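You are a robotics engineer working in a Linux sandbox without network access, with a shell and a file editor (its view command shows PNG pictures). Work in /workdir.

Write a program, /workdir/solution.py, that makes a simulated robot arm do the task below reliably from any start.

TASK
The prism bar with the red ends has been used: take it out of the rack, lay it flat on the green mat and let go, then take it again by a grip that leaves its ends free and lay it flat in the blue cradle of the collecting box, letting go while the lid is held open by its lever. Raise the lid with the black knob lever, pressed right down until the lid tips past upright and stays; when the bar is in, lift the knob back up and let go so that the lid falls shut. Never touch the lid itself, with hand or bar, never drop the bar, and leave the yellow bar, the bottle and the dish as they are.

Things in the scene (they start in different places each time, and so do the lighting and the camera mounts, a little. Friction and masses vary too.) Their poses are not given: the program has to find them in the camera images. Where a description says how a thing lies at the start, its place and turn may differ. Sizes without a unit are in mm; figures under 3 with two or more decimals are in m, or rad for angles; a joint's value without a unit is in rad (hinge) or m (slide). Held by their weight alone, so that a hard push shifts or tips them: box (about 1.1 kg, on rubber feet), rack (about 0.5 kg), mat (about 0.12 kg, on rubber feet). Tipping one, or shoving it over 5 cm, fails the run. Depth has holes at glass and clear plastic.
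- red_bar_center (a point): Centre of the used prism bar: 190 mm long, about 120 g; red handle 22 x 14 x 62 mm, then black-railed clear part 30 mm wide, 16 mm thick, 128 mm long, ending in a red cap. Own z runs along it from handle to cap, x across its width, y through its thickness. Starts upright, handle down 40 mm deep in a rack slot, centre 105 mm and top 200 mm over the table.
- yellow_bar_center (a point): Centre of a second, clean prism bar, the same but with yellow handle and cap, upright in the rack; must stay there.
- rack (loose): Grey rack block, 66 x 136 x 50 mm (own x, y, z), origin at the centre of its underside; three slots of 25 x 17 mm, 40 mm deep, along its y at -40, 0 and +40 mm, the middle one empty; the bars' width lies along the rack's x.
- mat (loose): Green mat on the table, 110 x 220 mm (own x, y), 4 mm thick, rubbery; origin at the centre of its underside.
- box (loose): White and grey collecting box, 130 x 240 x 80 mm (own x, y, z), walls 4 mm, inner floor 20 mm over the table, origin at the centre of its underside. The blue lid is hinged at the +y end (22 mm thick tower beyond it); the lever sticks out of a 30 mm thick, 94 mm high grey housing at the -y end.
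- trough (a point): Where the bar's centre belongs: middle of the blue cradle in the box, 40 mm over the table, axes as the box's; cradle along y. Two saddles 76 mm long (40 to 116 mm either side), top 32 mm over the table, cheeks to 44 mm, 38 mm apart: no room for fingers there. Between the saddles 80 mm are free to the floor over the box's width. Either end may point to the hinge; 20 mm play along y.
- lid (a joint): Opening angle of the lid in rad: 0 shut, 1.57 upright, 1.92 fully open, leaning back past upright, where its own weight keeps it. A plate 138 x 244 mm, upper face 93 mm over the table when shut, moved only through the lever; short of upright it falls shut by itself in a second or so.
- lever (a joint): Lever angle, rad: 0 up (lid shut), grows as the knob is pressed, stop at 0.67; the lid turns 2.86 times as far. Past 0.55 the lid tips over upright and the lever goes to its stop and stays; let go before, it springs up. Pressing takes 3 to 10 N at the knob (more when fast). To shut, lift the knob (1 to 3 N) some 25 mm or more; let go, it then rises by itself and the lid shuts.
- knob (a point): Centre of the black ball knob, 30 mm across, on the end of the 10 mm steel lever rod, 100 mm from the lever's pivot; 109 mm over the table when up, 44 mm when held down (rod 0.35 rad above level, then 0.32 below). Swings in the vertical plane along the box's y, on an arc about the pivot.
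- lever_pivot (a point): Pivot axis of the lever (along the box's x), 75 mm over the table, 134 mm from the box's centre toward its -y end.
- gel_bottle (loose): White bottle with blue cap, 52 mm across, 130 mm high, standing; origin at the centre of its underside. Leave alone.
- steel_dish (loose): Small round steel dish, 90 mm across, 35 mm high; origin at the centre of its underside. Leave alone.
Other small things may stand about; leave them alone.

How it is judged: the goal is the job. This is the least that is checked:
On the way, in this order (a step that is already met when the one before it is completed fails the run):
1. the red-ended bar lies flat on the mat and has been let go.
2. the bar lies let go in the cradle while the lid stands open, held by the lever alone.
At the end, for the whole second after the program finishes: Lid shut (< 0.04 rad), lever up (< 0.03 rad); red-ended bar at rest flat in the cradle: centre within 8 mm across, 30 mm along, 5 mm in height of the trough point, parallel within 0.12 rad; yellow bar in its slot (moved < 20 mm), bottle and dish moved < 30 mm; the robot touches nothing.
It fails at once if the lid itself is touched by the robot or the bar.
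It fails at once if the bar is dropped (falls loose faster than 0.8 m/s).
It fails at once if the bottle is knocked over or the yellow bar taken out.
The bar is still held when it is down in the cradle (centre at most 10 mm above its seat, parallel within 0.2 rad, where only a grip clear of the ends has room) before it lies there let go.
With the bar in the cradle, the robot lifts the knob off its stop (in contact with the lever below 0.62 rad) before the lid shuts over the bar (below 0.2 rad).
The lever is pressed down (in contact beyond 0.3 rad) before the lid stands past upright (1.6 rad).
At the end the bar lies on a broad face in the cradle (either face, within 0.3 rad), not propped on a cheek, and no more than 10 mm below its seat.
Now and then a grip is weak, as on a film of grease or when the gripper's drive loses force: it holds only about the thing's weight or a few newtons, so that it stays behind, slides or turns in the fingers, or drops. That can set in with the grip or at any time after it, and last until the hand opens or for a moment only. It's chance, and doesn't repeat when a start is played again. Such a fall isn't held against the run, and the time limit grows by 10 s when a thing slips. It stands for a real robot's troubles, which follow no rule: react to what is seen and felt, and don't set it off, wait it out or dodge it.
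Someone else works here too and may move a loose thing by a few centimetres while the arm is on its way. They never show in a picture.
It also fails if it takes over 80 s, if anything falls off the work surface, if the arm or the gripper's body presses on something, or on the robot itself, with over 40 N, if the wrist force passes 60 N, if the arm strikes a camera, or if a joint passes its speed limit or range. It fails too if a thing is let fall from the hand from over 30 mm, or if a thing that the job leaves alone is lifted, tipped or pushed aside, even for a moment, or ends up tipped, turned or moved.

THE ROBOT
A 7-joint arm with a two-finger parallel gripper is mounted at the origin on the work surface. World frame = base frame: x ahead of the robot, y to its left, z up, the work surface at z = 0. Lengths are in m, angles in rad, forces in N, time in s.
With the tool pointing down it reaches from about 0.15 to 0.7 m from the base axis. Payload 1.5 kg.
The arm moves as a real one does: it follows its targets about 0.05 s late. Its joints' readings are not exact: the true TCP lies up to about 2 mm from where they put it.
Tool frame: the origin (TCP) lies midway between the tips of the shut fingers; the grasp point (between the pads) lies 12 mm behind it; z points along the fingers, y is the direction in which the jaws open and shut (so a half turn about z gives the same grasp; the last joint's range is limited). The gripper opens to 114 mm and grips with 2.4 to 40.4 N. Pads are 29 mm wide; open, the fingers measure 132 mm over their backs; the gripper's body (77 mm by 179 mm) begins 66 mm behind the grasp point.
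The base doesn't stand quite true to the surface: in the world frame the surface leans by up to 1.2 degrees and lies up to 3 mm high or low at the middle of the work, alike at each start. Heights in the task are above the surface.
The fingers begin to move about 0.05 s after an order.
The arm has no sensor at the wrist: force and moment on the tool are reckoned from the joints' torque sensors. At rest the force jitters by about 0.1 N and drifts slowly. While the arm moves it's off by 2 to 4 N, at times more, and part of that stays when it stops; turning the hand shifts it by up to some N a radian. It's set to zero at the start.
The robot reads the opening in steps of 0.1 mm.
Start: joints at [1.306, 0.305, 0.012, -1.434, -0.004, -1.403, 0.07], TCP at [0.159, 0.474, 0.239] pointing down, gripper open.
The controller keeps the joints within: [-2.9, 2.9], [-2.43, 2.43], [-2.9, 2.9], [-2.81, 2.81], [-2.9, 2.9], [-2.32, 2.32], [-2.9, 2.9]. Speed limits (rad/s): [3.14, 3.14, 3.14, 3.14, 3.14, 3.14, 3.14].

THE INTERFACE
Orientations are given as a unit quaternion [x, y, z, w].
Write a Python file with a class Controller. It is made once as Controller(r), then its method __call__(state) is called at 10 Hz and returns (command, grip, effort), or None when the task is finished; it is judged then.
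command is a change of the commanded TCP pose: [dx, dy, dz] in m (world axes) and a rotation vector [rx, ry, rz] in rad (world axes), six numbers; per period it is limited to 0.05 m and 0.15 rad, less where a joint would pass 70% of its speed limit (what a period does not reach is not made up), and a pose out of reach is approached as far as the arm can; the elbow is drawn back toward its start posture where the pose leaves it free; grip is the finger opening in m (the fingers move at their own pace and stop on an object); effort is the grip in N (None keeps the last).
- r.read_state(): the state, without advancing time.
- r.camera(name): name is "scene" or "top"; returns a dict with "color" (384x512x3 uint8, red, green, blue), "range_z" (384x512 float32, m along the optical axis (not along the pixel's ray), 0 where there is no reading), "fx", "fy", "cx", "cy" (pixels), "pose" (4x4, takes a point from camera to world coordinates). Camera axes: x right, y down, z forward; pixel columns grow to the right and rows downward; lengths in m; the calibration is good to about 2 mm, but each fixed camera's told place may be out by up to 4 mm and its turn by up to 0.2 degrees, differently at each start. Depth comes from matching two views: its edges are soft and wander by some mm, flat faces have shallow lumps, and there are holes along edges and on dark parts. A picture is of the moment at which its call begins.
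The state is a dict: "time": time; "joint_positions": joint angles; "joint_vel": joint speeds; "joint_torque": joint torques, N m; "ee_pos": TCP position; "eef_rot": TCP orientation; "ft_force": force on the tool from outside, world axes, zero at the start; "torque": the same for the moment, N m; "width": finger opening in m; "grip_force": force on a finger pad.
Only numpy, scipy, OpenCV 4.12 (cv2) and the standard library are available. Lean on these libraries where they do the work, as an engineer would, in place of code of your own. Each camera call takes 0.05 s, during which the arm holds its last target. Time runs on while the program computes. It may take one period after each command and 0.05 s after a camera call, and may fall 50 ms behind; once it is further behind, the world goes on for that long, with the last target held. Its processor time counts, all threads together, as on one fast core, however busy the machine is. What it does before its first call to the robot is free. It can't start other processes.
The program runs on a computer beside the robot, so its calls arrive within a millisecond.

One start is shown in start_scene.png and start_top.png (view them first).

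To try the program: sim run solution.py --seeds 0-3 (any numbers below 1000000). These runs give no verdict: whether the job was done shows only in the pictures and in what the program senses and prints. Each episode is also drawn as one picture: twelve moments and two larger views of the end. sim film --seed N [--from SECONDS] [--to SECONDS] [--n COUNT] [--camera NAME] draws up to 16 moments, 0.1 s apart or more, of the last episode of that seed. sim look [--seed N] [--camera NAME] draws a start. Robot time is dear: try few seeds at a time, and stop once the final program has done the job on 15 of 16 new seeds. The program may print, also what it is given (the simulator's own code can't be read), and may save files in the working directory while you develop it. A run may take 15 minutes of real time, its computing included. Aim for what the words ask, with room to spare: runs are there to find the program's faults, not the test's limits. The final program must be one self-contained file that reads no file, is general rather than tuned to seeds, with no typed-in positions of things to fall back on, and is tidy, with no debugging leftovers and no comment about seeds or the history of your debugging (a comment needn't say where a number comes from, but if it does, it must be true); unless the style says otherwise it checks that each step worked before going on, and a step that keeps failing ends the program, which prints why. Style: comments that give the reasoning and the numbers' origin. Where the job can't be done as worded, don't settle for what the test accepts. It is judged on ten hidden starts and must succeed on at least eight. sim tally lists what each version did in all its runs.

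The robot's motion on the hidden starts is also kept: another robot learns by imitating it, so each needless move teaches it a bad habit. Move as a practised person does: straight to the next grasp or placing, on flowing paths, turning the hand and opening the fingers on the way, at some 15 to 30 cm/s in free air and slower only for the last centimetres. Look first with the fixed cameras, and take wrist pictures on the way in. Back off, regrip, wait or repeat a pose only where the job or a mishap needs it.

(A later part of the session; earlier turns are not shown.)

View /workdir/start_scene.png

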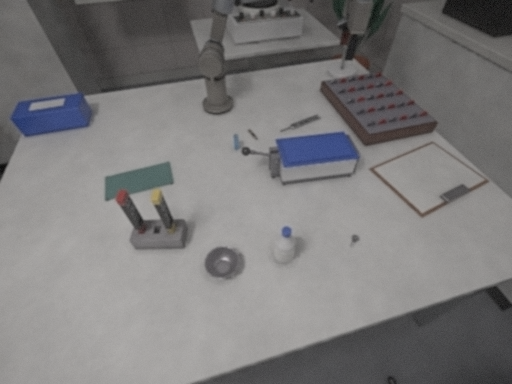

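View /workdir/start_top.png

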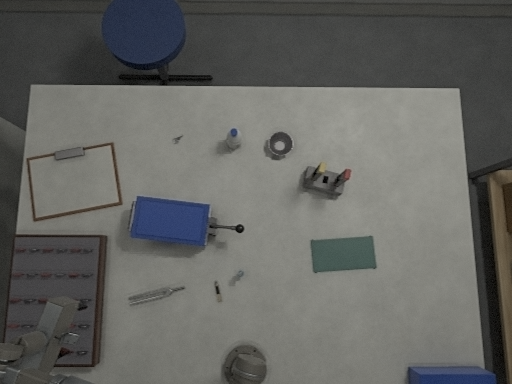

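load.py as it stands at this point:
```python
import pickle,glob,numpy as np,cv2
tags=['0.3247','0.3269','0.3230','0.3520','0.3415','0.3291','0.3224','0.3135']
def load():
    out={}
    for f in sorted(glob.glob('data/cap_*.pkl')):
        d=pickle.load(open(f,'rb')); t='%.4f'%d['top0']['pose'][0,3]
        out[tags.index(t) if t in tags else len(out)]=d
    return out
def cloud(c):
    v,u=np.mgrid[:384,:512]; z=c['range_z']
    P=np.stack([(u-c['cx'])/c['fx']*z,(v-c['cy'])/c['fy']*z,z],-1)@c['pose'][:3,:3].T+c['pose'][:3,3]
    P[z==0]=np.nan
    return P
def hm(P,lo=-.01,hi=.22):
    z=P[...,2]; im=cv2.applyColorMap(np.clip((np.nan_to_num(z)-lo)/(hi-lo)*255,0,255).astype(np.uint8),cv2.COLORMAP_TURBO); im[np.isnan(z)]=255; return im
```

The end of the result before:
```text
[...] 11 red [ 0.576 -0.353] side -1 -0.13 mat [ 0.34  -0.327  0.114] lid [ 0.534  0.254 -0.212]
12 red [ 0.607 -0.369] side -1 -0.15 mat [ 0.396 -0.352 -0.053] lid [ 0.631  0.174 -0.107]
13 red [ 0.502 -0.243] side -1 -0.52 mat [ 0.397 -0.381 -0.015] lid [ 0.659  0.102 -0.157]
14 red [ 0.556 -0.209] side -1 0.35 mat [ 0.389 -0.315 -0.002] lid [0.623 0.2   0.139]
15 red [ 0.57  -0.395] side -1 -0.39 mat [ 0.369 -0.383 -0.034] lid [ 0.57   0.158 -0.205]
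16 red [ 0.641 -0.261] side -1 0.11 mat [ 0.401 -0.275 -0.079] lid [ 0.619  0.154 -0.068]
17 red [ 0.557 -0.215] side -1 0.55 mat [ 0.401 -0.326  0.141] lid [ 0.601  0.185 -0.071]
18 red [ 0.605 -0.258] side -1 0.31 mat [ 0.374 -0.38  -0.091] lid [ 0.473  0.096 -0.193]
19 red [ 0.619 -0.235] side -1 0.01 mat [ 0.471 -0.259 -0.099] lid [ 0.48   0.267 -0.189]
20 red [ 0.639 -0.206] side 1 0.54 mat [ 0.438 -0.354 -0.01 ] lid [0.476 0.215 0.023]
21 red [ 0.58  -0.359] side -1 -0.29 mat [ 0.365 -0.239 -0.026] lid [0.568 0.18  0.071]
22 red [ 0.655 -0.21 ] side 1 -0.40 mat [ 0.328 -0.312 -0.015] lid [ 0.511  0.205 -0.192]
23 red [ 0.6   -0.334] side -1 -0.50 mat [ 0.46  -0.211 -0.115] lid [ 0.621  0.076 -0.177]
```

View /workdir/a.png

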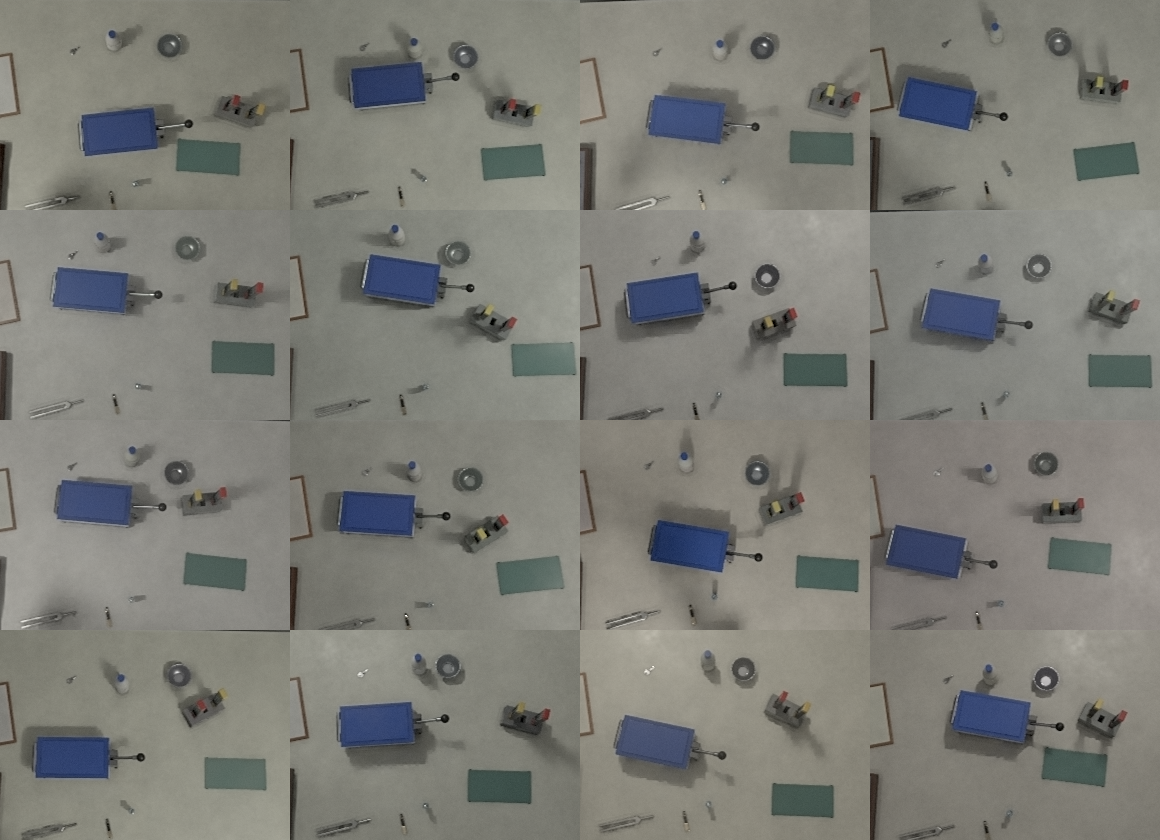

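```bash
cd /workdir; cat > g.py <<'E'
from load import *
from scipy.spatial.transform import Rotation as R
L,PP=pickle.load(open('data/probe.pkl','rb'))
im=np.full((1000,1400,3),255,np.uint8)
for x in range(0,1400,20): im[:,x]=235 if x%100 else 180
for x in range(0,1000,20): im[x]=235 if x%100 else 180
cols=[(255,0,0),(0,160,0),(0,0,255),(0,0,0),(200,0,200)]
for k,(st,t,s) in enumerate(PP):
    for c in (t,s):
        P=cloud(c).reshape(-1,3); P=P[np.isfinite(P[:,0])]
        Q=R.from_quat(st['eef_rot']).inv().apply(P-st['ee_pos'])*1000
        Q=Q[(abs(Q[:,0])<130)&(abs(Q[:,1])<130)&(Q[:,2]<20)&(Q[:,2]>-420)]
        for q in Q:
            im[int(900+2*q[2]),int(300+2*q[0])]=cols[k]; im[int(900+2*q[2]),int(1000+2*q[1])]=cols[k]
cv2.imwrite('a.png',cv2.erode(im,np.ones((2,2))))
E
python3 g.py
```

View /workdir/a.png

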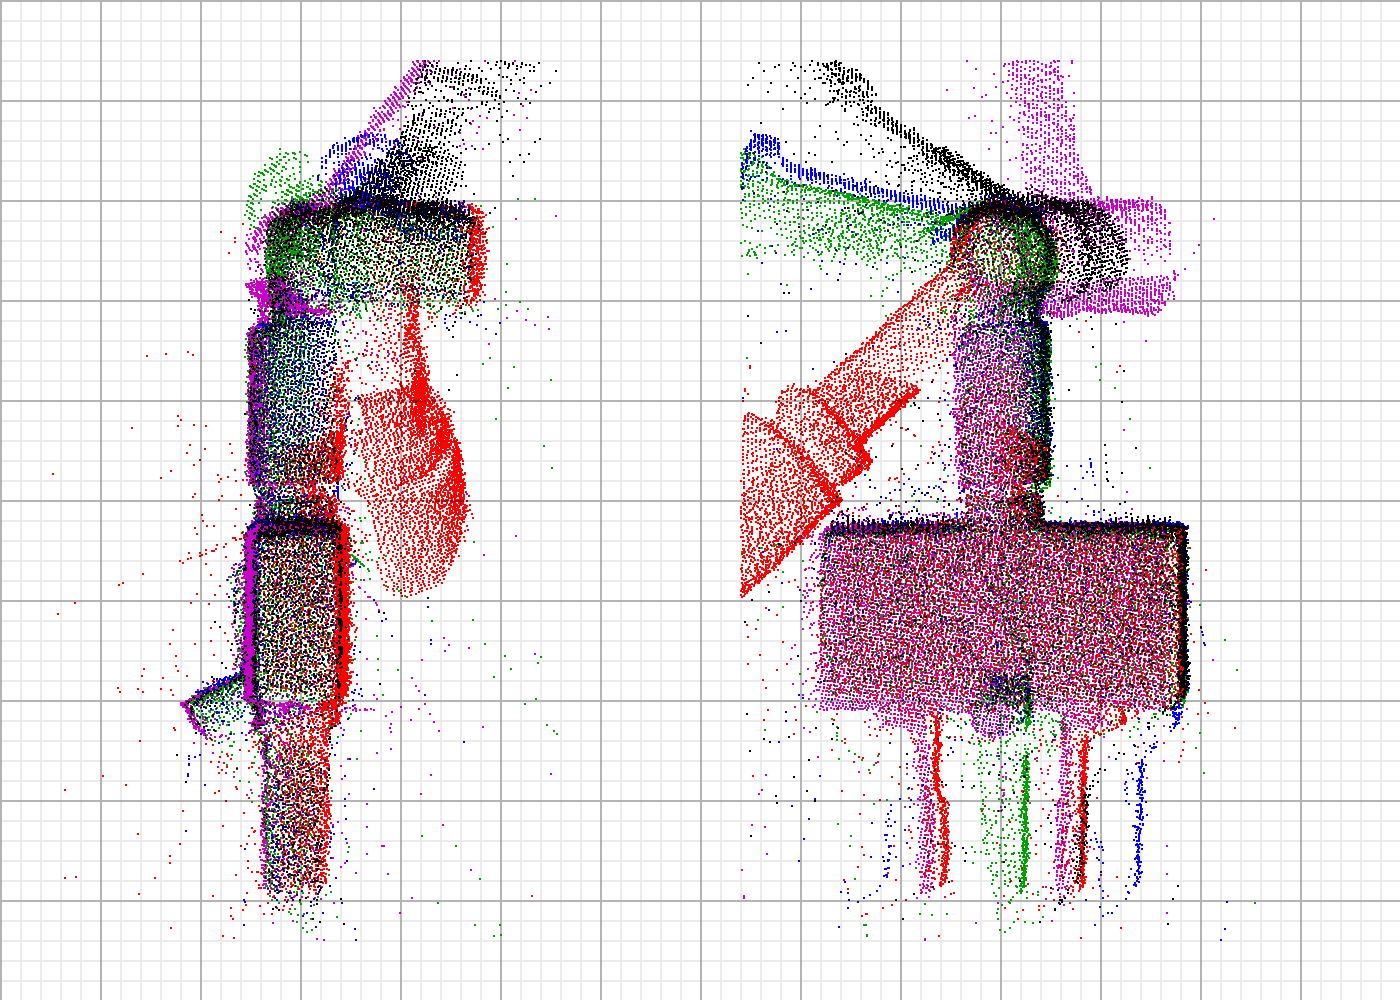

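```bash
cd /workdir; mkdir -p src; cat > src/a_geom.py <<'E'
"""Move the red-ended prism bar from the rack, by way of the mat, into the collecting box.

Order of work: press the lid open (the knob is on the way to the rack), take the bar with
a leaning hand and turn it a quarter turn onto the mat, take it again at its middle from
above, lay it in the cradle, lift the knob.

Everything is planned in the table frame: the world frame tilted and raised so that the
measured table top is z = 0.  Lengths are in m.  Sizes come from the task description
unless a comment says otherwise.
"""
from collections import namedtuple
from itertools import product

import cv2
import numpy as np
from scipy.spatial.transform import Rotation, Slerp

cv2.setNumThreads(1)

PERIOD = 0.1
X, Y, UP = np.eye(3)

BAR_LENGTH, BAR_WIDTH, BAR_THICK = 0.190, 0.030, 0.016
HANDLE_LENGTH, HANDLE_WIDTH, HANDLE_THICK = 0.062, 0.022, 0.014
CAP_LENGTH = 0.010              # estimated from the pictures
BAR_IN_RACK = 0.105             # height of an upright bar's centre
SLOT_DEPTH, SLOT_SPAN = 0.040, 0.080
MAT_SIZE, MAT_TOP = np.array([0.110, 0.220]), 0.004
LID_SIZE, LID_TOP = np.array([0.138, 0.244]), 0.093
SEAT = 0.040                    # height of the bar's centre in the cradle
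KNOB_RADIUS, LEVER_STOP = 0.015, 0.67
PAD_BACK, PAD_HALF = 0.012, 0.0145


class Failure(Exception):
    """A step cannot be done; the message says why."""


class Pose(namedtuple("Pose", "p R")):
    """A position and a rotation matrix."""

    def __matmul__(self, other):
        return Pose(self.p + self.R @ other.p, self.R @ other.R)

    def inv(self):
        return Pose(-self.R.T @ self.p, self.R.T)

    def at(self, *local):
        return self.p + self.R @ np.array(local)

    def moved(self, step):
        return Pose(self.p + step, self.R)

    @property
    def yaw(self):
        return np.arctan2(self.R[1, 0], self.R[0, 0])


def turn(axis, angle):
    return cv2.Rodrigues(np.asarray(axis, float) * angle)[0]


def rotvec(matrix):
    return Rotation.from_matrix(matrix).as_rotvec()


def unit(v):
    return v / max(np.linalg.norm(v), 1e-9)


def distance(a, b):
    return float(np.linalg.norm(a - b))


def flat_pose(centre, y_axis, height=0.0):
    """Pose of a thing standing on the table, its own y along y_axis."""
    return Pose(np.array([centre[0], centre[1], height]),
                turn(UP, np.arctan2(-y_axis[0], y_axis[1])))


def knob_in_box(lever):
    """Centre of the knob in the box's frame at this lever angle."""
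    rod = 0.35 - lever
    return np.array([0.0, -0.134 - 0.100 * np.cos(rod), 0.075 + 0.100 * np.sin(rod)])


def hand_pose(grasp_point, pointing, jaws, like):
    """TCP pose for a grasp; of its two half turns, the one nearer the rotation `like`."""
    jaws = unit(jaws - pointing * (jaws @ pointing))
    jaws = jaws if jaws @ like[:, 1] >= 0 else -jaws
    return Pose(grasp_point + PAD_BACK * pointing,
                np.column_stack([np.cross(jaws, pointing), jaws, pointing]))


# ---------------------------------------------------------------- reach and clearance

# Link lengths fitted to the arm's joint and TCP readings.
SHOULDER, UPPER_ARM, FOREARM, HAND = np.array([0, 0, 0.202]), 0.438, 0.372, 0.319


def strain(p, R):
    """How far (m, rad / 10) the worst of these TCP poses is beyond comfortable reach.

    The arm is taken as two links with the elbow up.  Comfortable is 30 mm short of the
    straight arm and 0.2 rad short of the wrist's bending limit.
    """
    pointing = R[..., 2]
    wrist = p - HAND * pointing - SHOULDER
    span = np.linalg.norm(wrist, axis=-1, keepdims=True)
    along = wrist / span
    upward = UP - along * along[..., 2:]
    upward /= np.linalg.norm(upward, axis=-1, keepdims=True)
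    cos = np.clip((span ** 2 + FOREARM ** 2 - UPPER_ARM ** 2) / (2 * span * FOREARM), -1, 1)
    forearm = along * cos - upward * np.sqrt(1 - cos ** 2)
    bend = np.arccos(np.clip((forearm * pointing).sum(-1), -1, 1))
    return max(0.0, span.max() - (UPPER_ARM + FOREARM - 0.03), (bend.max() - 2.12) / 10)


def shell(low, high, step=0.016):
    """Points on the faces of an axis-aligned block."""
    axes = [np.linspace(a, b, int(np.ceil((b - a) / step)) + 1) for a, b in zip(low, high)]
    grid = np.stack(np.meshgrid(*axes), -1).reshape(-1, 3)
    return grid[(np.isclose(grid, low) | np.isclose(grid, high)).any(1)]


# The hand's outline in the tool frame, measured in depth pictures: a slab, a bracket on
# its -x side, and the wrist.
HAND_BLOCKS = [((-0.025, -0.090, -0.190), (0.025, 0.090, -0.090)),
               ((-0.057, -0.016, -0.113), (-0.025, 0.016, -0.078)),
               ((-0.025, -0.025, -0.330), (0.025, 0.025, -0.190))]
HAND_POINTS = np.vstack([shell(low, high, 0.025) for low, high in HAND_BLOCKS])
FINGER_POINTS = shell((-PAD_HALF, 0, -0.090), (PAD_HALF, 0.009, 0))
BAR_HALF = np.array([BAR_WIDTH, BAR_THICK, BAR_LENGTH]) / 2
BAR_POINTS = shell(-BAR_HALF, BAR_HALF)


def hand_points(opening, bar_in_hand=None):
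    """Outline of the hand, and of the bar if it is held, in the tool frame."""
    finger = FINGER_POINTS + Y * opening / 2
    parts = [HAND_POINTS, finger, finger * [1, -1, 1]]
    if bar_in_hand is not None:
        parts.append(BAR_POINTS @ bar_in_hand.R.T + bar_in_hand.p)
    return np.vstack(parts)


def block(frame, low, high):
    """An obstacle: the pose of its centre and its half sizes."""
    low, high = np.array(low), np.array(high)
    return Pose(frame.at(*(low + high) / 2), frame.R), (high - low) / 2


def block_distance(points, obstacle):
    pose, half = obstacle
    excess = np.abs((points - pose.p) @ pose.R) - half
    outside = np.maximum(excess, 0)
    return np.sqrt(np.einsum("...i,...i", outside, outside))


def clearance(points, poses, obstacles, enough=0.03):
    """Least distance, up to `enough`, from the outline at any of the poses to an obstacle."""
    p, R = poses
    cloud = points @ R.reshape(-1, 3, 3).transpose(0, 2, 1) + p.reshape(-1, 1, 3)
    centres = cloud.mean(1)
    radius = np.linalg.norm(points - points.mean(0), axis=1).max()
    least = enough
    for obstacle in obstacles:
        near = block_distance(centres, obstacle) < radius + least
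        if near.any():
            least = min(least, block_distance(cloud[near], obstacle).min())
    return least


def box_blocks(box, lever):
    """The box as obstacles: body, lid (kept a further 10 mm off), housing, rod, knob."""
    lid = box @ Pose(np.array([0, 0.122, LID_TOP]), turn(X, -2.86 * lever))
    rod = box @ Pose(np.array([0, -0.134, 0.075]), turn(X, lever - 0.35))
    return [block(box, (-0.065, -0.120, 0), (0.065, 0.142, 0.080)),
            block(lid, (-0.079, -0.254, -0.022), (0.079, 0, 0.010)),
            block(box, (-0.035, -0.150, 0), (0.035, -0.120, 0.094)),
            block(rod, (-0.005, -0.085, -0.005), (0.005, 0, 0.005)),
            block(rod, (-0.015, -0.115, -0.015), (0.015, -0.085, 0.015))]


# ---------------------------------------------------------------- paths

FAST, SLOW, GENTLE = 0.28, 0.09, 0.025      # m/s: free air, last centimetres, touching down
ACCELERATION = 0.7                          # m/s^2
TURN_RADIUS = 0.22                          # a turn counts as its arc at this radius

Path = namedtuple("Path", "p R speed")


def smooth_step(u):
    u = np.clip(u, 0, 1)
    return u * u * (3 - 2 * u)


def blend(R0, R1, share):
    return Slerp([0, 1], Rotation.from_matrix([R0, R1]))(share).as_matrix()


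def line(start, end, speed):
    u = np.linspace(0, 1, 12)
    return Path(start.p + np.outer(u, end.p - start.p), blend(start.R, end.R, u),
                np.full(len(u), speed))


def funnel(start, end, axis, speed):
    """Go along `axis`, and have any sideways error gone by six tenths of the way."""
    u = np.linspace(0, 1, 16)
    along = axis * ((end.p - start.p) @ axis)
    early = smooth_step(u / 0.6)
    return Path(start.p + np.outer(u, along) + np.outer(early, end.p - start.p - along),
                blend(start.R, end.R, early), np.full(len(u), speed))


def curve(start, end, lead_out, lead_in, swerve=0.0, turning=(0.0, 1.0), count=60):
    """A Bezier curve with these end tangents, bowed by `swerve`, turning over a share of it."""
    u = np.linspace(0, 1, count)[:, None]
    p = ((1 - u) ** 3 * start.p + 3 * (1 - u) ** 2 * u * (start.p + lead_out)
         + 3 * (1 - u) * u ** 2 * (end.p + lead_in) + u ** 3 * end.p
         + 16 * (u * (1 - u)) ** 2 * swerve)
    share = smooth_step((u[:, 0] - turning[0]) / (turning[1] - turning[0]))
    return Path(p, blend(start.R, end.R, share), np.full(count, FAST))


def join(*paths):
    return Path(*(np.concatenate([paths[0][k]] + [path[k][1:] for path in paths[1:]])
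                  for k in range(3)))


def steps_of(path):
    """Each step of the path as a 6-vector: shift, and turn as an arc length."""
    turns = rotvec(path.R[1:] @ path.R[:-1].transpose(0, 2, 1))
    return np.hstack([np.diff(path.p, axis=0), TURN_RADIUS * turns])


def schedule(path, first_speed, last_speed):
    """The pose and speed at the end of each period, within speed and acceleration limits."""
    steps = steps_of(path)
    length = np.maximum(np.linalg.norm(steps, axis=1), 1e-6)
    bend = np.linalg.norm(np.diff(steps / length[:, None], axis=0), axis=1) / length[1:]
    v = np.minimum(path.speed, np.sqrt(ACCELERATION / np.r_[1e-6, bend + 1e-6, 1e-6]))
    v[0], v[-1] = min(v[0], first_speed), min(v[-1], last_speed)
    for i, ds in enumerate(length):
        v[i + 1] = min(v[i + 1], np.sqrt(v[i] ** 2 + 2 * ACCELERATION * ds))
    for i, ds in reversed(list(enumerate(length))):
        v[i] = min(v[i], np.sqrt(v[i + 1] ** 2 + 2 * ACCELERATION * ds))
    t = np.r_[0, np.cumsum(2 * length / (v[1:] + v[:-1]))]
    ticks = np.linspace(0, t[-1], max(1, round(t[-1] / PERIOD)) + 1)[1:]
    p = np.column_stack([np.interp(ticks, t, column) for column in path.p.T])
    R = Slerp(t, Rotation.from_matrix(path.R))(ticks).as_matrix()
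    return [(Pose(*pose), speed) for *pose, speed in zip(p, R, np.interp(ticks, t, v))]


def route(start, out, end, back, points, obstacles):
    """The shortest curve that leaves along `out`, arrives against `back` and keeps clear.

    It keeps 25 mm from things and from the table, or as much as its two ends do.
    """
    def room(poses):
        lowest = (poses.R[:, 2] @ points.T + poses.p[:, 2:]).min()
        return min(lowest, clearance(points, poses, obstacles))

    wanted = min(0.025, room(Pose(np.array([start.p, end.p]), np.array([start.R, end.R]))) - 0.002)
    scale = np.clip(distance(start.p, end.p) / 0.25, 0.3, 1.0)
    inward = -unit((start.p + end.p) * [1, 1, 0])
    leads = (0.04 * scale, 0.11, 0.20)
    swerves = (0 * UP, 0.04 * UP, 0.05 * inward, 0.09 * UP, 0.10 * inward + 0.04 * UP)
    turnings = ((0.0, 1.0), (0.35, 1.0), (0.0, 0.65))
    options = sorted(product(leads, leads, swerves, turnings),
                     key=lambda o: 0.4 * (o[0] + o[1]) + np.linalg.norm(o[2])
                     + 0.05 * (1 - o[3][1] + o[3][0]))
    best, least = None, np.inf
    for a, b, swerve, turning in options:
        shape = (start, end, a * out, b * back, swerve, turning)
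        trial = curve(*shape, count=20)
        fault = max(0.0, strain(trial.p, trial.R) - strain(trial.p[[0, -1]], trial.R[[0, -1]]) - 0.005)
        if fault < least:
            fault += max(0.0, wanted - room(Pose(trial.p, trial.R)))
        if fault < least:
            best, least = shape, fault
        if least == 0:
            break
    if least > 0.7 * wanted:
        raise Failure("no clear way for the hand")
    return curve(*best)

E
cat > src/b_see.py <<'E'

# ---------------------------------------------------------------- seeing

def back_project(shot):
    """Each pixel's ray in the world frame, scaled to unit depth."""
    v, u = np.indices(shot["range_z"].shape)
    rays = np.dstack([(u - shot["cx"]) / shot["fx"], (v - shot["cy"]) / shot["fy"], np.ones(u.shape)])
    return rays @ shot["pose"][:3, :3].T


def in_work_area(points):
    """The part of the table ahead of the robot that it can reach, with a border."""
    return (points[..., 0] > 0.15) & (np.hypot(points[..., 0], points[..., 1]) < 0.85)


def table_plane(shot):
    """Upward normal of the table, and a point of it mid-work, as this camera has them."""
    depth = shot["range_z"][::3, ::3]
    points = (back_project(shot)[::3, ::3] * depth[..., None] + shot["pose"][:3, 3])[depth > 0]
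    points = points[in_work_area(points) & (np.abs(points[:, 2]) < 0.025)]
    rows = np.column_stack([points[:, :2] - [0.5, 0], np.ones(len(points))])
    keep = np.ones(len(points), bool)
    for _ in range(4):
        fit = np.linalg.lstsq(rows[keep], points[keep, 2], rcond=None)[0]
        error = rows @ fit - points[:, 2]
        keep = np.abs(error) < 2.5 * error[keep].std()
    return unit(np.array([-fit[0], -fit[1], 1])), np.array([0.5, 0, fit[2]])


def tilt_between(a, b):
    """The small rotation that takes unit vector a to b."""
    return turn(np.cross(a, b), 1)


class Camera:
    """A fixed camera in the table frame, levelled so that the table it sees is z = 0."""

    def __init__(self, shot, plane, table):
        normal, spot = plane
        told = Pose(shot["pose"][:3, 3], shot["pose"][:3, :3])
        level = table.R.T @ tilt_between(normal, table.R[:, 2])
        self.origin = (table.inv() @ told).p
        self.origin[2] = (told.p - spot) @ normal
        self.rays = (back_project(shot) @ level.T).astype(np.float32)
        lens = np.array([[shot["fx"], 0, shot["cx"]], [0, shot["fy"], shot["cy"]], [0, 0, 1]])
        self.matrix = lens @ (level @ told.R).T
        points = self.rays * shot["range_z"][..., None] + self.origin
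        bare = in_work_area(points) & (np.abs(points[..., 2]) < 0.005)
        self.white = np.median(shot["color"][bare], axis=0).astype(np.float32)

    def project(self, points):
        """Pixel and depth of points."""
        uvw = (points - self.origin) @ self.matrix.T
        return uvw[..., :2] / uvw[..., 2:], uvw[..., 2]

    def meet(self, pixels, spot, normal=UP):
        """Where the rays of these pixels meet a plane."""
        rays = np.insert(np.asarray(pixels, float), 2, 1, axis=-1) @ np.linalg.inv(self.matrix).T
        return self.origin + rays * ((spot - self.origin) @ normal / (rays @ normal))[..., None]


class View:
    """One picture: 3-D points, and colours in units of the table's, whatever the light."""

    def __init__(self, camera, shot):
        self.camera = camera
        self.depth = shot["range_z"]
        self.points = camera.rays * self.depth[..., None] + camera.origin.astype(np.float32)
        self.height = np.where(self.depth > 0, self.points[..., 2], np.nan)
        r, g, b = cv2.split(cv2.GaussianBlur(shot["color"] / camera.white, (3, 3), 0.6))
        self.light = (r + g + b) / 3
        self.tints = {"red": r - np.maximum(g, b), "yellow": g - b,
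                      "green": g - r, "blue": b - r}

    def coloured(self, name, strength):
        """Pixels whose tint is this strong for their brightness."""
        return self.tints[name] > strength * (self.light + 0.1)

    def between(self, low, high):
        return (self.height > low) & (self.height < high) & in_work_area(self.points)


def blobs(mask, least):
    """Pixel coordinates (u, v) of each connected patch of at least this size, largest first."""
    count, labels, stats, _ = cv2.connectedComponentsWithStats(mask.astype(np.uint8))
    found = []
    for k in sorted(range(1, count), key=lambda k: -stats[k, cv2.CC_STAT_AREA]):
        x, y, w, h, area = stats[k]
        if area >= least:
            found.append(np.argwhere(labels[y:y + h, x:x + w] == k)[:, ::-1] + [x, y])
    return found


def values(image, pixels):
    return image[pixels[:, 1], pixels[:, 0]]

E
cat > src/v1.py <<'E'
import pickle,time
def find_plate(view,name,strength,height,size):
    m=view.coloured(name,strength)
    for px in blobs(m,300):
        h=np.nanmedian(values(view.height,px)); pts=view.camera.meet(px,height*UP)
        if abs(h-height)<.012 and in_work_area(pts.mean(0)):
            w,v=np.linalg.eigh(np.cov(pts[:,:2].T))
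            if np.abs(np.sqrt(12*w)-size).max()<.03: return flat_pose(pts.mean(0),v[:,1]*np.sign(v[1,1]))
def find_cap(view,name):
    for px in blobs(view.coloured(name,.3),10):
        h=values(view.height,px); p=view.camera.meet(px.mean(0),.195*UP)
        if ((h>.17)&(h<.215)).mean()>.3 and in_work_area(p) and p[1]<.3: return p
class Controller:
    def __init__(s,r):
        s.r=r; s.log=[]; s.pics=[]
        sh={n:r.camera(n) for n in('top','scene')}; pl={n:table_plane(sh[n]) for n in sh}
        nrm=unit(sum(p[0] for p in pl.values())); spot=sum(p[1] for p in pl.values())/2
        Rt=tilt_between(UP,nrm); s.table=Pose(spot-Rt@[.5,0,0],Rt)
        s.cams={n:Camera(sh[n],pl[n],s.table) for n in sh}; s.v={n:View(s.cams[n],sh[n]) for n in sh}
        s.first=sh
        s.read(r.read_state()); s.ref=s.prev=s.sent=s.hand; s.bias=np.zeros(6); s.speed=0; s.grip=.114; s.effort=20; s.trim=np.ones(6); s.g=s.run(); s.tag=''
    def read(s,st):
        s.st=st; s.hand=s.table.inv()@Pose(st['ee_pos'],Rotation.from_quat(st['eef_rot']).as_matrix())
    def snap(s,tag): s.pics.append((tag,s.r.read_state(),s.r.camera('top'),s.r.camera('scene')))
    def follow(s,path,last=0,trim=1,snap=0):
        s.trim=trim
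        for i,(pose,v) in enumerate(schedule(path,s.speed,last)):
            if snap and i%snap==snap-1: s.snap(s.tag+'~')
            s.speed=v; yield pose
    def wait(s,n,trim=0):
        s.trim=trim
        for i in range(n): yield s.ref
    def run(s):
        v=s.v['top']; vs=s.v['scene']
        box=find_plate(v,'blue',.3,.088,LID_SIZE); mat=find_plate(v,'green',.1,MAT_TOP,MAT_SIZE)
        b2=find_plate(vs,'blue',.2,.088,LID_SIZE)
        print(box.p,b2 and b2.p,find_cap(v,'red'),find_cap(vs,'red'))
        red=(find_cap(v,'red')+find_cap(vs,'red'))/2; yel=(find_cap(v,'yellow')+find_cap(vs,'yellow'))/2
        if b2: box=Pose((box.p+b2.p)/2,box.R)
        rack=flat_pose((red+yel)/2,red-yel)
        rb=[block(rack,(-.033,-.068,0),(.033,.068,.05)),block(rack,(-.016,-.049,0),(.016,-.031,.2))]; redb=[block(rack,(-.016,.031,0),(.016,.049,.2))]
        s.grip=0; s.tag='toknob'
        def press(a): return hand_pose(box.at(*knob_in_box(a))+(KNOB_RADIUS+PAD_BACK)*UP,-UP,box.R[:,0],s.ref.R)
        hov=press(0).moved(.04*UP)
        yield from s.follow(route(s.ref,0*UP,hov,UP,hand_points(.05),rb+redb+box_blocks(box,0)),snap=6)
        s.snap('knobhover'); s.tag='press'
        ps=[press(a) for a in np.linspace(0,.65,12)]
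        yield from s.follow(join(line(s.ref,ps[0],SLOW),Path(np.array([p.p for p in ps]),np.array([p.R for p in ps]),np.full(12,.06))),trim=0)
        yield from s.wait(2); s.snap('pressed')
        s.tag='torack'; s.grip=.06
        ob=rb+box_blocks(box,.67)
        out=rack.R[:,1]*np.sign(rack.R[1,1]); inner=rack.R[1,1]<0
        al=np.radians(40 if inner else 50); pointing=-np.sin(al)*out-np.cos(al)*UP
        u0=PAD_BACK*np.sin(al)+PAD_HALF*np.cos(al)-.008
        g=hand_pose(red*[1,1,0]+UP*(.175 if inner else .125)+u0*out,pointing,rack.R[:,0],s.ref.R)
        bar=Pose(red*[1,1,0]+UP*.105,flat_pose(red,out).R)
        hov=g.moved(-.05*pointing); up=s.ref.moved(.04*UP)
        yield from s.follow(join(line(s.ref,up,FAST),route(up,UP,hov,-pointing,hand_points(.06),ob+redb)),snap=5)
        s.snap('rackhover'); s.tag='rackin'
        yield from s.follow(line(s.ref,g,SLOW)); yield from s.wait(2,1); s.snap('rackat')
        s.grip=0; s.effort=35; s.tag='close'; yield from s.wait(7); s.snap('rackheld')
        inh=g.inv()@bar; s.tag='lift'
        yield from s.follow(line(s.ref,g.moved(.06*UP),SLOW),trim=0); s.snap('lifted')
        lie=Pose(mat.p+UP*.012,np.column_stack([mat.R[:,0],UP,-mat.R[:,1]])); put=lie@inh.inv()
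        s.tag='tomat'; hov=put.moved(.035*UP)
        yield from s.follow(route(s.ref,UP,hov,UP,hand_points(.03,inh),ob),snap=5); s.snap('mathover')
        s.tag='down'; yield from s.follow(line(s.ref,put.moved(-.005*UP),GENTLE),trim=0); yield from s.wait(3)
        yield from s.follow(line(s.ref,put,GENTLE),trim=0); s.snap('matdown')
        s.grip=.056; s.tag='open'; yield from s.wait(4); s.snap('matopen')
        g=hand_pose(mat.p+UP*.019,-UP,mat.R[:,0],s.ref.R); hov=g.moved(.035*UP); s.tag='regrip'
        yield from s.follow(curve(s.ref,hov,.05*UP,.02*UP)); s.snap('regriphover')
        yield from s.follow(line(s.ref,g,SLOW)); yield from s.wait(1,1); s.grip=0; s.tag='close'; yield from s.wait(6); s.snap('matheld')
        inh=g.inv()@lie; seat=Pose(box.p+UP*SEAT,np.column_stack([box.R[:,0],UP,-box.R[:,1]])); put=seat@inh.inv(); hov=put.moved(.075*UP); up=s.ref.moved(.03*UP); s.tag='tobox'
        yield from s.follow(join(line(s.ref,up,FAST),route(up,UP,hov,UP,hand_points(.03,inh),ob)),snap=5); s.snap('boxhover')
        yield from s.follow(line(s.ref,put.moved(.025*UP),SLOW)); s.snap('boxlow'); s.tag='down'
        yield from s.follow(line(s.ref,put.moved(-.004*UP),GENTLE),trim=0); yield from s.wait(2); s.snap('boxdown')
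        s.grip=.05; s.tag='open'; yield from s.wait(4); up=s.ref.moved(.07*UP)
        def hold(a): return hand_pose(box.at(*knob_in_box(a)),-UP,box.R[:,0],s.ref.R)
        hov=hold(.67).moved(.05*UP); s.tag='toknob2'
        yield from s.follow(join(line(s.ref,up,FAST),route(up,UP,hov,UP,hand_points(.05),ob)),snap=5); s.snap('knob2hover')
        yield from s.follow(line(s.ref,hold(.67),SLOW)); s.grip=0; s.effort=12; s.tag='close'; yield from s.wait(5); s.snap('knobheld'); s.tag='raise'
        ps=[hold(a) for a in np.linspace(.67,.25,12)]
        yield from s.follow(Path(np.array([p.p for p in ps]),np.array([p.R for p in ps]),np.full(12,.06)),trim=0)
        s.grip=.06; s.tag='open'; yield from s.wait(3); yield from s.follow(line(s.ref,s.ref.moved(.09*UP),FAST)); yield from s.wait(5); s.snap('end')
    def __call__(s,st):
        s.read(st); s.log.append((s.tag,st,tuple(s.ref),tuple(s.hand),s.bias.copy()))
        e=np.r_[s.ref.p-.4*(s.ref.p-s.prev.p)-s.hand.p,rotvec(s.ref.R@s.hand.R.T)-.4*rotvec(s.ref.R@s.prev.R.T)]
        s.bias+=.25*e*s.trim
        n=next(s.g,None)
        if n is None:
            pickle.dump(dict(log=s.log,pics=s.pics,first=s.first),open('/workdir/data/v1_%.4f.pkl'%s.first['top']['pose'][0,3],'wb')); return None
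        s.prev,s.ref=s.ref,n; new=Pose(n.p+s.bias[:3],turn(s.bias[3:],1)@n.R)
        c=np.r_[s.table.R@(new.p-s.sent.p),s.table.R@rotvec(new.R@s.sent.R.T)]; s.sent=new
        return c,s.grip,s.effort
E
cat src/a_geom.py src/b_see.py src/v1.py > v1.py; sim run v1.py --seeds 3-4
cat > show.py <<'E'
import pickle,sys,numpy as np
np.set_printoptions(precision=1,suppress=True,linewidth=220,floatmode='fixed')
d=pickle.load(open(sys.argv[1],'rb'))
a,b=(float(x) for x in sys.argv[2:4]) if len(sys.argv)>2 else (0,999)
for tag,st,ref,hand,bias in d['log']:
    if a<=st['time']<=b: print('%.2f'%st['time'],tag,ref[0]*1e3,(hand[0]-ref[0])*1e3,'b',bias[:3]*1e3,'F',st['ft_force'],'w %.1f g %.1f'%(st['width']*1e3,st['grip_force']))
E
```

```text
seed 3: stopped at 0.10 s: the program stopped with an error, or used up its computing time (0.1 s)
  peaks (forces smoothed over 0.04 s; joint_speed as a share of its limit): {'wrist_N': 0.51, 'joint_speed': 0.01}
  printed:
    Traceback (most recent call last):
      File "/workdir/v1.py", line 473, in __call__
        n=next(s.g,None)
      File "/workdir/v1.py", line 422, in run
        red=(find_cap(v,'red')+find_cap(vs,'red'))/2; yel=(find_cap(v,'yellow')+find_cap(vs,'yellow'))/2
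                                                           ~~~~~~~~~~~~~~~~~~~~^~~~~~~~~~~~~~~~~~~~~~
    TypeError: unsupported operand type(s) for +: 'NoneType' and 'float'
    [0.52532598 0.20461974 0.        ] [0.53220575 0.20562936 0.        ] [ 0.63227559 -0.27022849  0.195     ] [ 0.63866574 -0.26604692  0.195     ]
seed 4: stopped at 0.10 s: the program stopped with an error, or used up its computing time (0.1 s)
  peaks (forces smoothed over 0.04 s; joint_speed as a share of its limit): {'wrist_N': 0.51, 'joint_speed': 0.01}
  printed:
    Traceback (most recent call last):
      File "/workdir/v1.py", line 473, in __call__
        n=next(s.g,None)
      File "/workdir/v1.py", line 422, in run
        red=(find_cap(v,'red')+find_cap(vs,'red'))/2; yel=(find_cap(v,'yellow')+find_cap(vs,'yellow'))/2
             ~~~~~~~~~~~~~~~~~^~~~~~~~~~~~~~~~~~~
    TypeError: unsupported operand type(s) for +: 'float' and 'NoneType'
    [0.52619557 0.27322904 0.        ] [0.53513561 0.26956443 0.        ] [ 0.56322998 -0.19893463  0.195     ] None
2 run
```

```bash
cd /workdir; cat > t1.py <<'E'
from load import load
from v1 import *
np.set_printoptions(precision=2,suppress=True,linewidth=220)
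D=load()
def setup(sh):
    pl={n:table_plane(sh[n]) for n in sh}
    nrm=unit(sum(p[0] for p in pl.values())); spot=sum(p[1] for p in pl.values())/2
    Rt=tilt_between(UP,nrm); table=Pose(spot-Rt@[.5,0,0],Rt)
    return table,{n:Camera(sh[n],pl[n],table) for n in sh}
if __name__=='__main__':
  for i in sorted(D):
    sh={n:D[i][n+'0'] for n in('top','scene')}; table,cams=setup(sh); o=''
    for n in sh:
        v=View(cams[n],sh[n]); s=v.light+.1; m=v.between(.185,.215)&(v.points[...,1]<0)&(v.points[...,0]>.4)
        o+=' | '+n+' w%s'%cams[n].white
        for t in('red','yellow'): o+=' %s %.2f'%(t,np.sort((v.tints[t]/s)[m])[-12])
        m=v.between(-.01,.015); o+=' green %.2f bg %.2f'%(np.sort((v.tints['green']/s)[m])[-1200],np.sort((v.tints['green']/s)[m])[-3500])
        m=v.between(.08,.1); o+=' blue %.2f'%np.sort((v.tints['blue']/s)[m])[-2000]
    print(i,o)
E
python3 t1.py
```

```text
0  | top w[124. 124. 116.] red 0.61 yellow 0.31 green 0.19 bg 0.01 blue 0.74 | scene w[140. 137. 133.] red 0.52 yellow 0.31 green 0.12 bg 0.01 blue 0.44
1  | top w[136. 136. 130.] red 0.61 yellow 0.30 green 0.19 bg 0.00 blue 0.74 | scene w[143. 141. 142.] red 0.65 yellow 0.33 green 0.15 bg 0.01 blue 0.32
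2  | top w[125. 123. 117.] red 0.57 yellow 0.31 green 0.21 bg 0.01 blue 0.61 | scene w[137. 136. 137.] red 0.63 yellow 0.35 green 0.17 bg 0.00 blue 0.68
3  | top w[120. 119. 111.] red 0.59 yellow 0.27 green 0.21 bg 0.01 blue 0.60 | scene w[138. 134. 131.] red 0.72 yellow 0.35 green 0.20 bg 0.01 blue 0.66
4  | top w[141. 136. 131.] red 0.50 yellow 0.26 green 0.21 bg 0.02 blue 0.69 | scene w[157. 150. 151.] red 0.21 yellow 0.14 green 0.07 bg 0.01 blue 0.44
5  | top w[128. 128. 119.] red 0.63 yellow 0.29 green 0.19 bg 0.00 blue 0.69 | scene w[156. 154. 153.] red 0.59 yellow 0.31 green 0.02 bg 0.00 blue 0.46
6  | top w[135. 133. 126.] red 0.47 yellow 0.26 green 0.16 bg 0.01 blue 0.55 | scene w[141. 138. 139.] red 0.44 yellow 0.31 green 0.05 bg 0.00 blue 0.33
7  | top w[134. 134. 125.] red 0.60 yellow 0.26 green 0.20 bg 0.01 blue 0.72 | scene w[142. 138. 135.] red 0.58 yellow 0.28 green 0.10 bg 0.01 blue 0.45
8  | top w[127. 126. 115.] red 0.55 yellow 0.26 green 0.20 bg 0.01 blue 0.67 | scene w[140. 138. 135.] red 0.60 yellow 0.31 green 0.13 bg -0.00 blue 0.55
9  | top w[139. 140. 129.] red 0.58 yellow 0.29 green 0.18 bg 0.00 blue 0.67 | scene w[153. 150. 145.] red 0.35 yellow 0.21 green 0.02 bg 0.00 blue 0.58
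10  | top w[136. 134. 125.] red 0.56 yellow 0.30 green 0.16 bg 0.01 blue 0.62 | scene w[134. 130. 126.] red 0.46 yellow 0.31 green 0.06 bg 0.01 blue 0.27
11  | top w[135. 135. 126.] red 0.59 yellow 0.30 green 0.20 bg 0.01 blue 0.80 | scene w[153. 150. 148.] red 0.38 yellow 0.24 green 0.08 bg 0.00 blue 0.67
12  | top w[134. 134. 127.] red 0.53 yellow 0.27 green 0.16 bg 0.00 blue 0.53 | scene w[156. 152. 153.] red 0.74 yellow 0.35 green 0.17 bg 0.01 blue 0.64
13  | top w[131. 133. 125.] red 0.48 yellow 0.27 green 0.13 bg 0.01 blue 0.68 | scene w[149. 148. 146.] red 0.46 yellow 0.26 green 0.13 bg 0.01 blue 0.66
14  | top w[132. 130. 124.] red 0.56 yellow 0.27 green 0.20 bg 0.01 blue 0.63 | scene w[135. 131. 133.] red 0.53 yellow 0.27 green 0.08 bg 0.00 blue 0.61
15  | top w[133. 134. 128.] red 0.34 yellow 0.21 green 0.15 bg 0.00 blue 0.55 | scene w[160. 156. 157.] red 0.69 yellow 0.36 green 0.15 bg 0.01 blue 0.75
16  | top w[138. 136. 131.] red 0.51 yellow 0.27 green 0.16 bg 0.01 blue 0.53 | scene w[156. 152. 153.] red 0.61 yellow 0.32 green 0.16 bg 0.01 blue 0.45
17  | top w[130. 130. 121.] red 0.56 yellow 0.28 green 0.14 bg 0.01 blue 0.73 | scene w[162. 161. 158.] red 0.59 yellow 0.33 green 0.11 bg 0.00 blue 0.68
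18  | top w[140. 136. 126.] red 0.51 yellow 0.26 green 0.22 bg 0.01 blue 0.86 | scene w[145. 138. 132.] red 0.40 yellow 0.24 green 0.12 bg 0.01 blue 0.42
19  | top w[135. 130. 125.] red 0.44 yellow 0.25 green 0.16 bg 0.03 blue 0.57 | scene w[150. 142. 142.] red 0.56 yellow 0.30 green 0.08 bg 0.01 blue 0.32
20  | top w[141. 141. 128.] red 0.51 yellow 0.24 green 0.12 bg 0.00 blue 0.77 | scene w[166. 163. 157.] red 0.33 yellow 0.20 green 0.10 bg 0.01 blue 0.56
21  | top w[123. 123. 114.] red 0.59 yellow 0.28 green 0.21 bg 0.01 blue 0.67 | scene w[146. 143. 139.] red 0.69 yellow 0.33 green 0.10 bg 0.00 blue 0.55
22  | top w[138. 136. 124.] red 0.45 yellow 0.24 green 0.18 bg -0.00 blue 0.45 | scene w[138. 135. 131.] red 0.71 yellow 0.34 green 0.12 bg 0.00 blue 0.57
23  | top w[125. 122. 114.] red 0.42 yellow 0.22 green 0.20 bg 0.01 blue 0.68 | scene w[155. 150. 146.] red 0.57 yellow 0.32 green 0.13 bg 0.01 blue 0.73
```

```bash
cd /workdir; sed -i 's/return self.tints\[name\] > strength \* (self.light + 0.1)/return self.tints[name] > strength * (np.minimum(self.light, 0.6) + 0.1)/' src/b_see.py; sed -i 's/view.coloured(name,.3),10/view.coloured(name,.17),10/' src/v1.py; cat src/a_geom.py src/b_see.py src/v1.py > v1.py; python3 -c "
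from t1 import *
for i in (3,4):
    sh={n:D[i][n+'0'] for n in('top','scene')}; table,cams=setup(sh)
    print([find_cap(View(cams[n],sh[n]),t) for n in sh for t in ('red','yellow')])
" && sim run v1.py --seeds 3-4
```

```text
[array([ 0.63, -0.27,  0.2 ]), array([ 0.63, -0.35,  0.2 ]), array([ 0.64, -0.27,  0.2 ]), array([ 0.64, -0.35,  0.2 ])]
[array([ 0.56, -0.2 ,  0.2 ]), array([ 0.56, -0.12,  0.2 ]), array([ 0.57, -0.2 ,  0.2 ]), array([ 0.57, -0.12,  0.2 ])]
seed 3: stopped at 29.56 s: the program stopped with an error, or used up its computing time (29.56 s, 0.06 s of it while the program computed)
  peaks (forces smoothed over 0.04 s; joint_speed as a share of its limit): {'wrist_N': 18.7, 'joint_speed': 0.55}; upsets: ['mat was moved 25 mm at 2.8 s']
  printed:
    Traceback (most recent call last):
      File "/workdir/v1.py", line 475, in __call__
        pickle.dump(dict(log=s.log,pics=s.pics,first=s.first),open('/workdir/data/v1_%.4f.pkl'%s.first['top']['pose'][0,3],'wb')); return None
        ~~~~~~~~~~~^^^^^^^^^^^^^^^^^^^^^^^^^^^^^^^^^^^^^^^^^^^^^^^^^^^^^^^^^^^^^^^^^^^^^^^^^^^^^^^^^^^^^^^^^^^^^^^^^^^^^^^^^^^^^^
    OSError: [Errno 27] File too large
    [0.52628747 0.2057127  0.        ] [0.53203885 0.20622166 0.        ] [ 0.632874   -0.26965345  0.195     ] [ 0.63872455 -0.26617097  0.195     ]
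seed 4: stopped at 29.95 s: the program stopped with an error, or used up its computing time (29.95 s, 0.05 s of it while the program computed)
  peaks (forces smoothed over 0.04 s; joint_speed as a share of its limit): {'wrist_N': 14.76, 'joint_speed': 0.58}
  printed:
    Traceback (most recent call last):
      File "/workdir/v1.py", line 475, in __call__
        pickle.dump(dict(log=s.log,pics=s.pics,first=s.first),open('/workdir/data/v1_%.4f.pkl'%s.first['top']['pose'][0,3],'wb')); return None
        ~~~~~~~~~~~^^^^^^^^^^^^^^^^^^^^^^^^^^^^^^^^^^^^^^^^^^^^^^^^^^^^^^^^^^^^^^^^^^^^^^^^^^^^^^^^^^^^^^^^^^^^^^^^^^^^^^^^^^^^^^
    OSError: [Errno 27] File too large
    [0.52593874 0.27270142 0.        ] [0.53470365 0.27045869 0.        ] [ 0.56246193 -0.1996219   0.195     ] [ 0.57110347 -0.20166291  0.195     ]
seed 3 drawn, picture: /workdir/pics/film_29_3.png
seed 4 drawn, picture: /workdir/pics/film_29_4.png
2 run
```

View /workdir/pics/film_29_3.png

View /workdir/pics/film_29_4.png

```bash
cd /workdir; ls -la data/v1*; df -h . | tail -1
```

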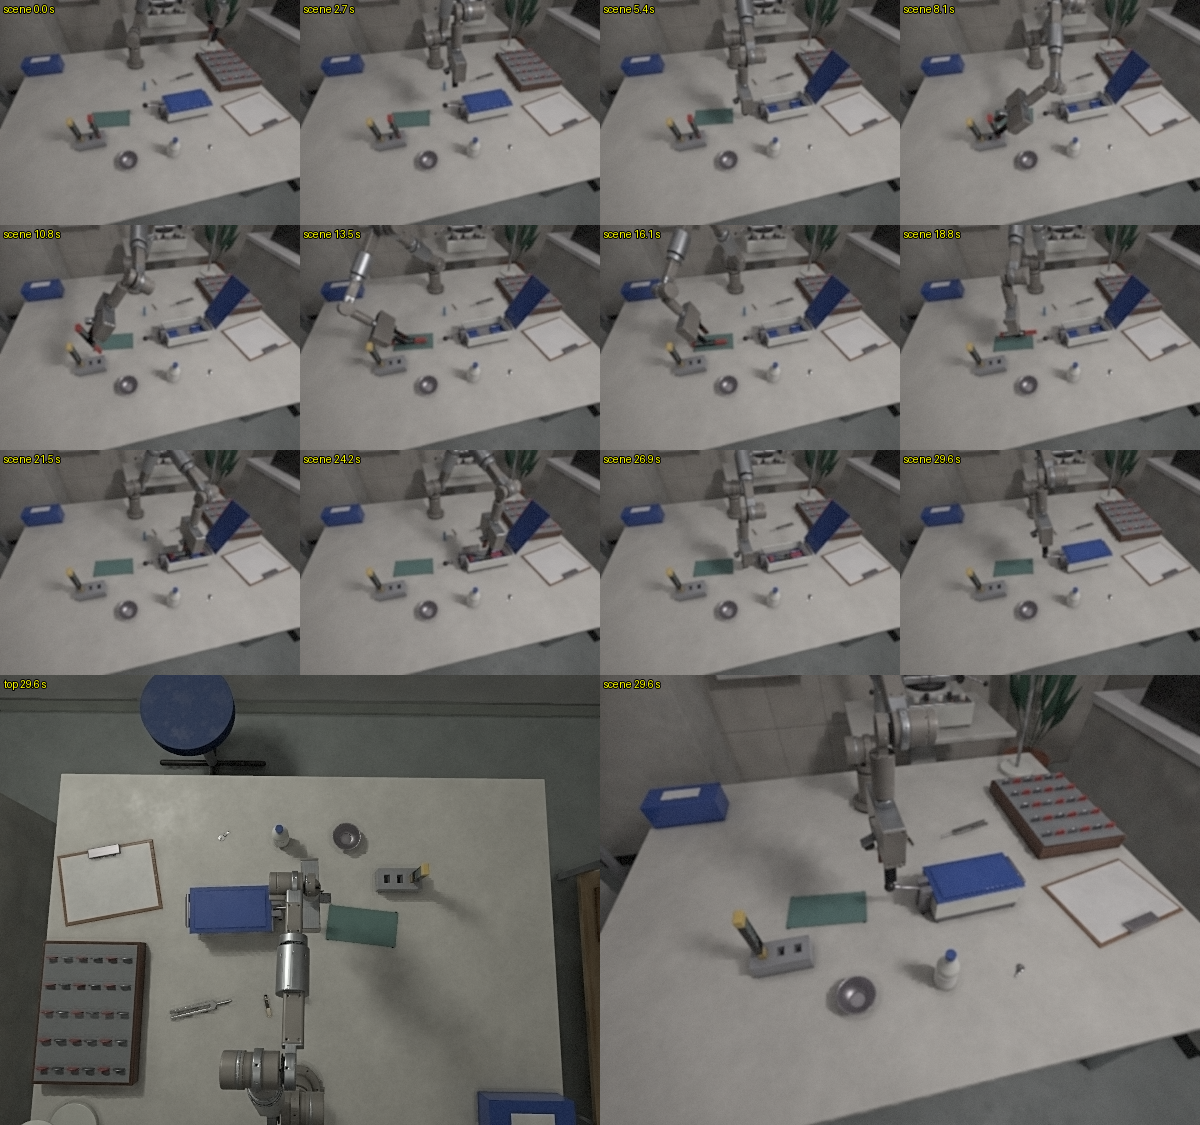

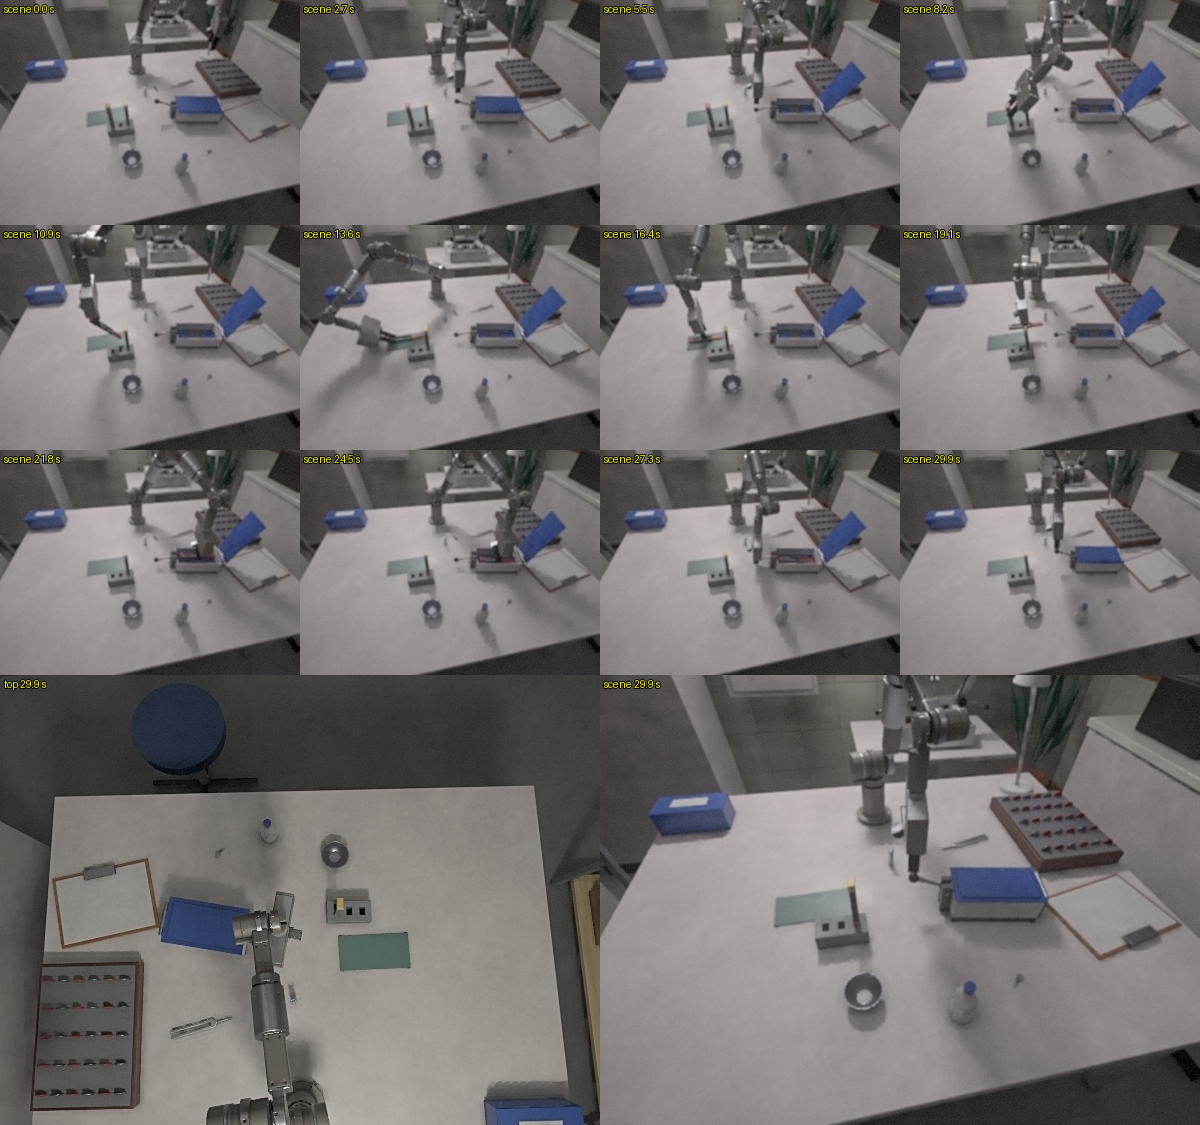

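```text
-rw-r--r-- 1 agent agent 67108864 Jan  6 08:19 data/v1_0.3415.pkl
-rw-r--r-- 1 agent agent 67108864 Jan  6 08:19 data/v1_0.3520.pkl
/dev/vda        252G  2.5G   79G   4% /
```

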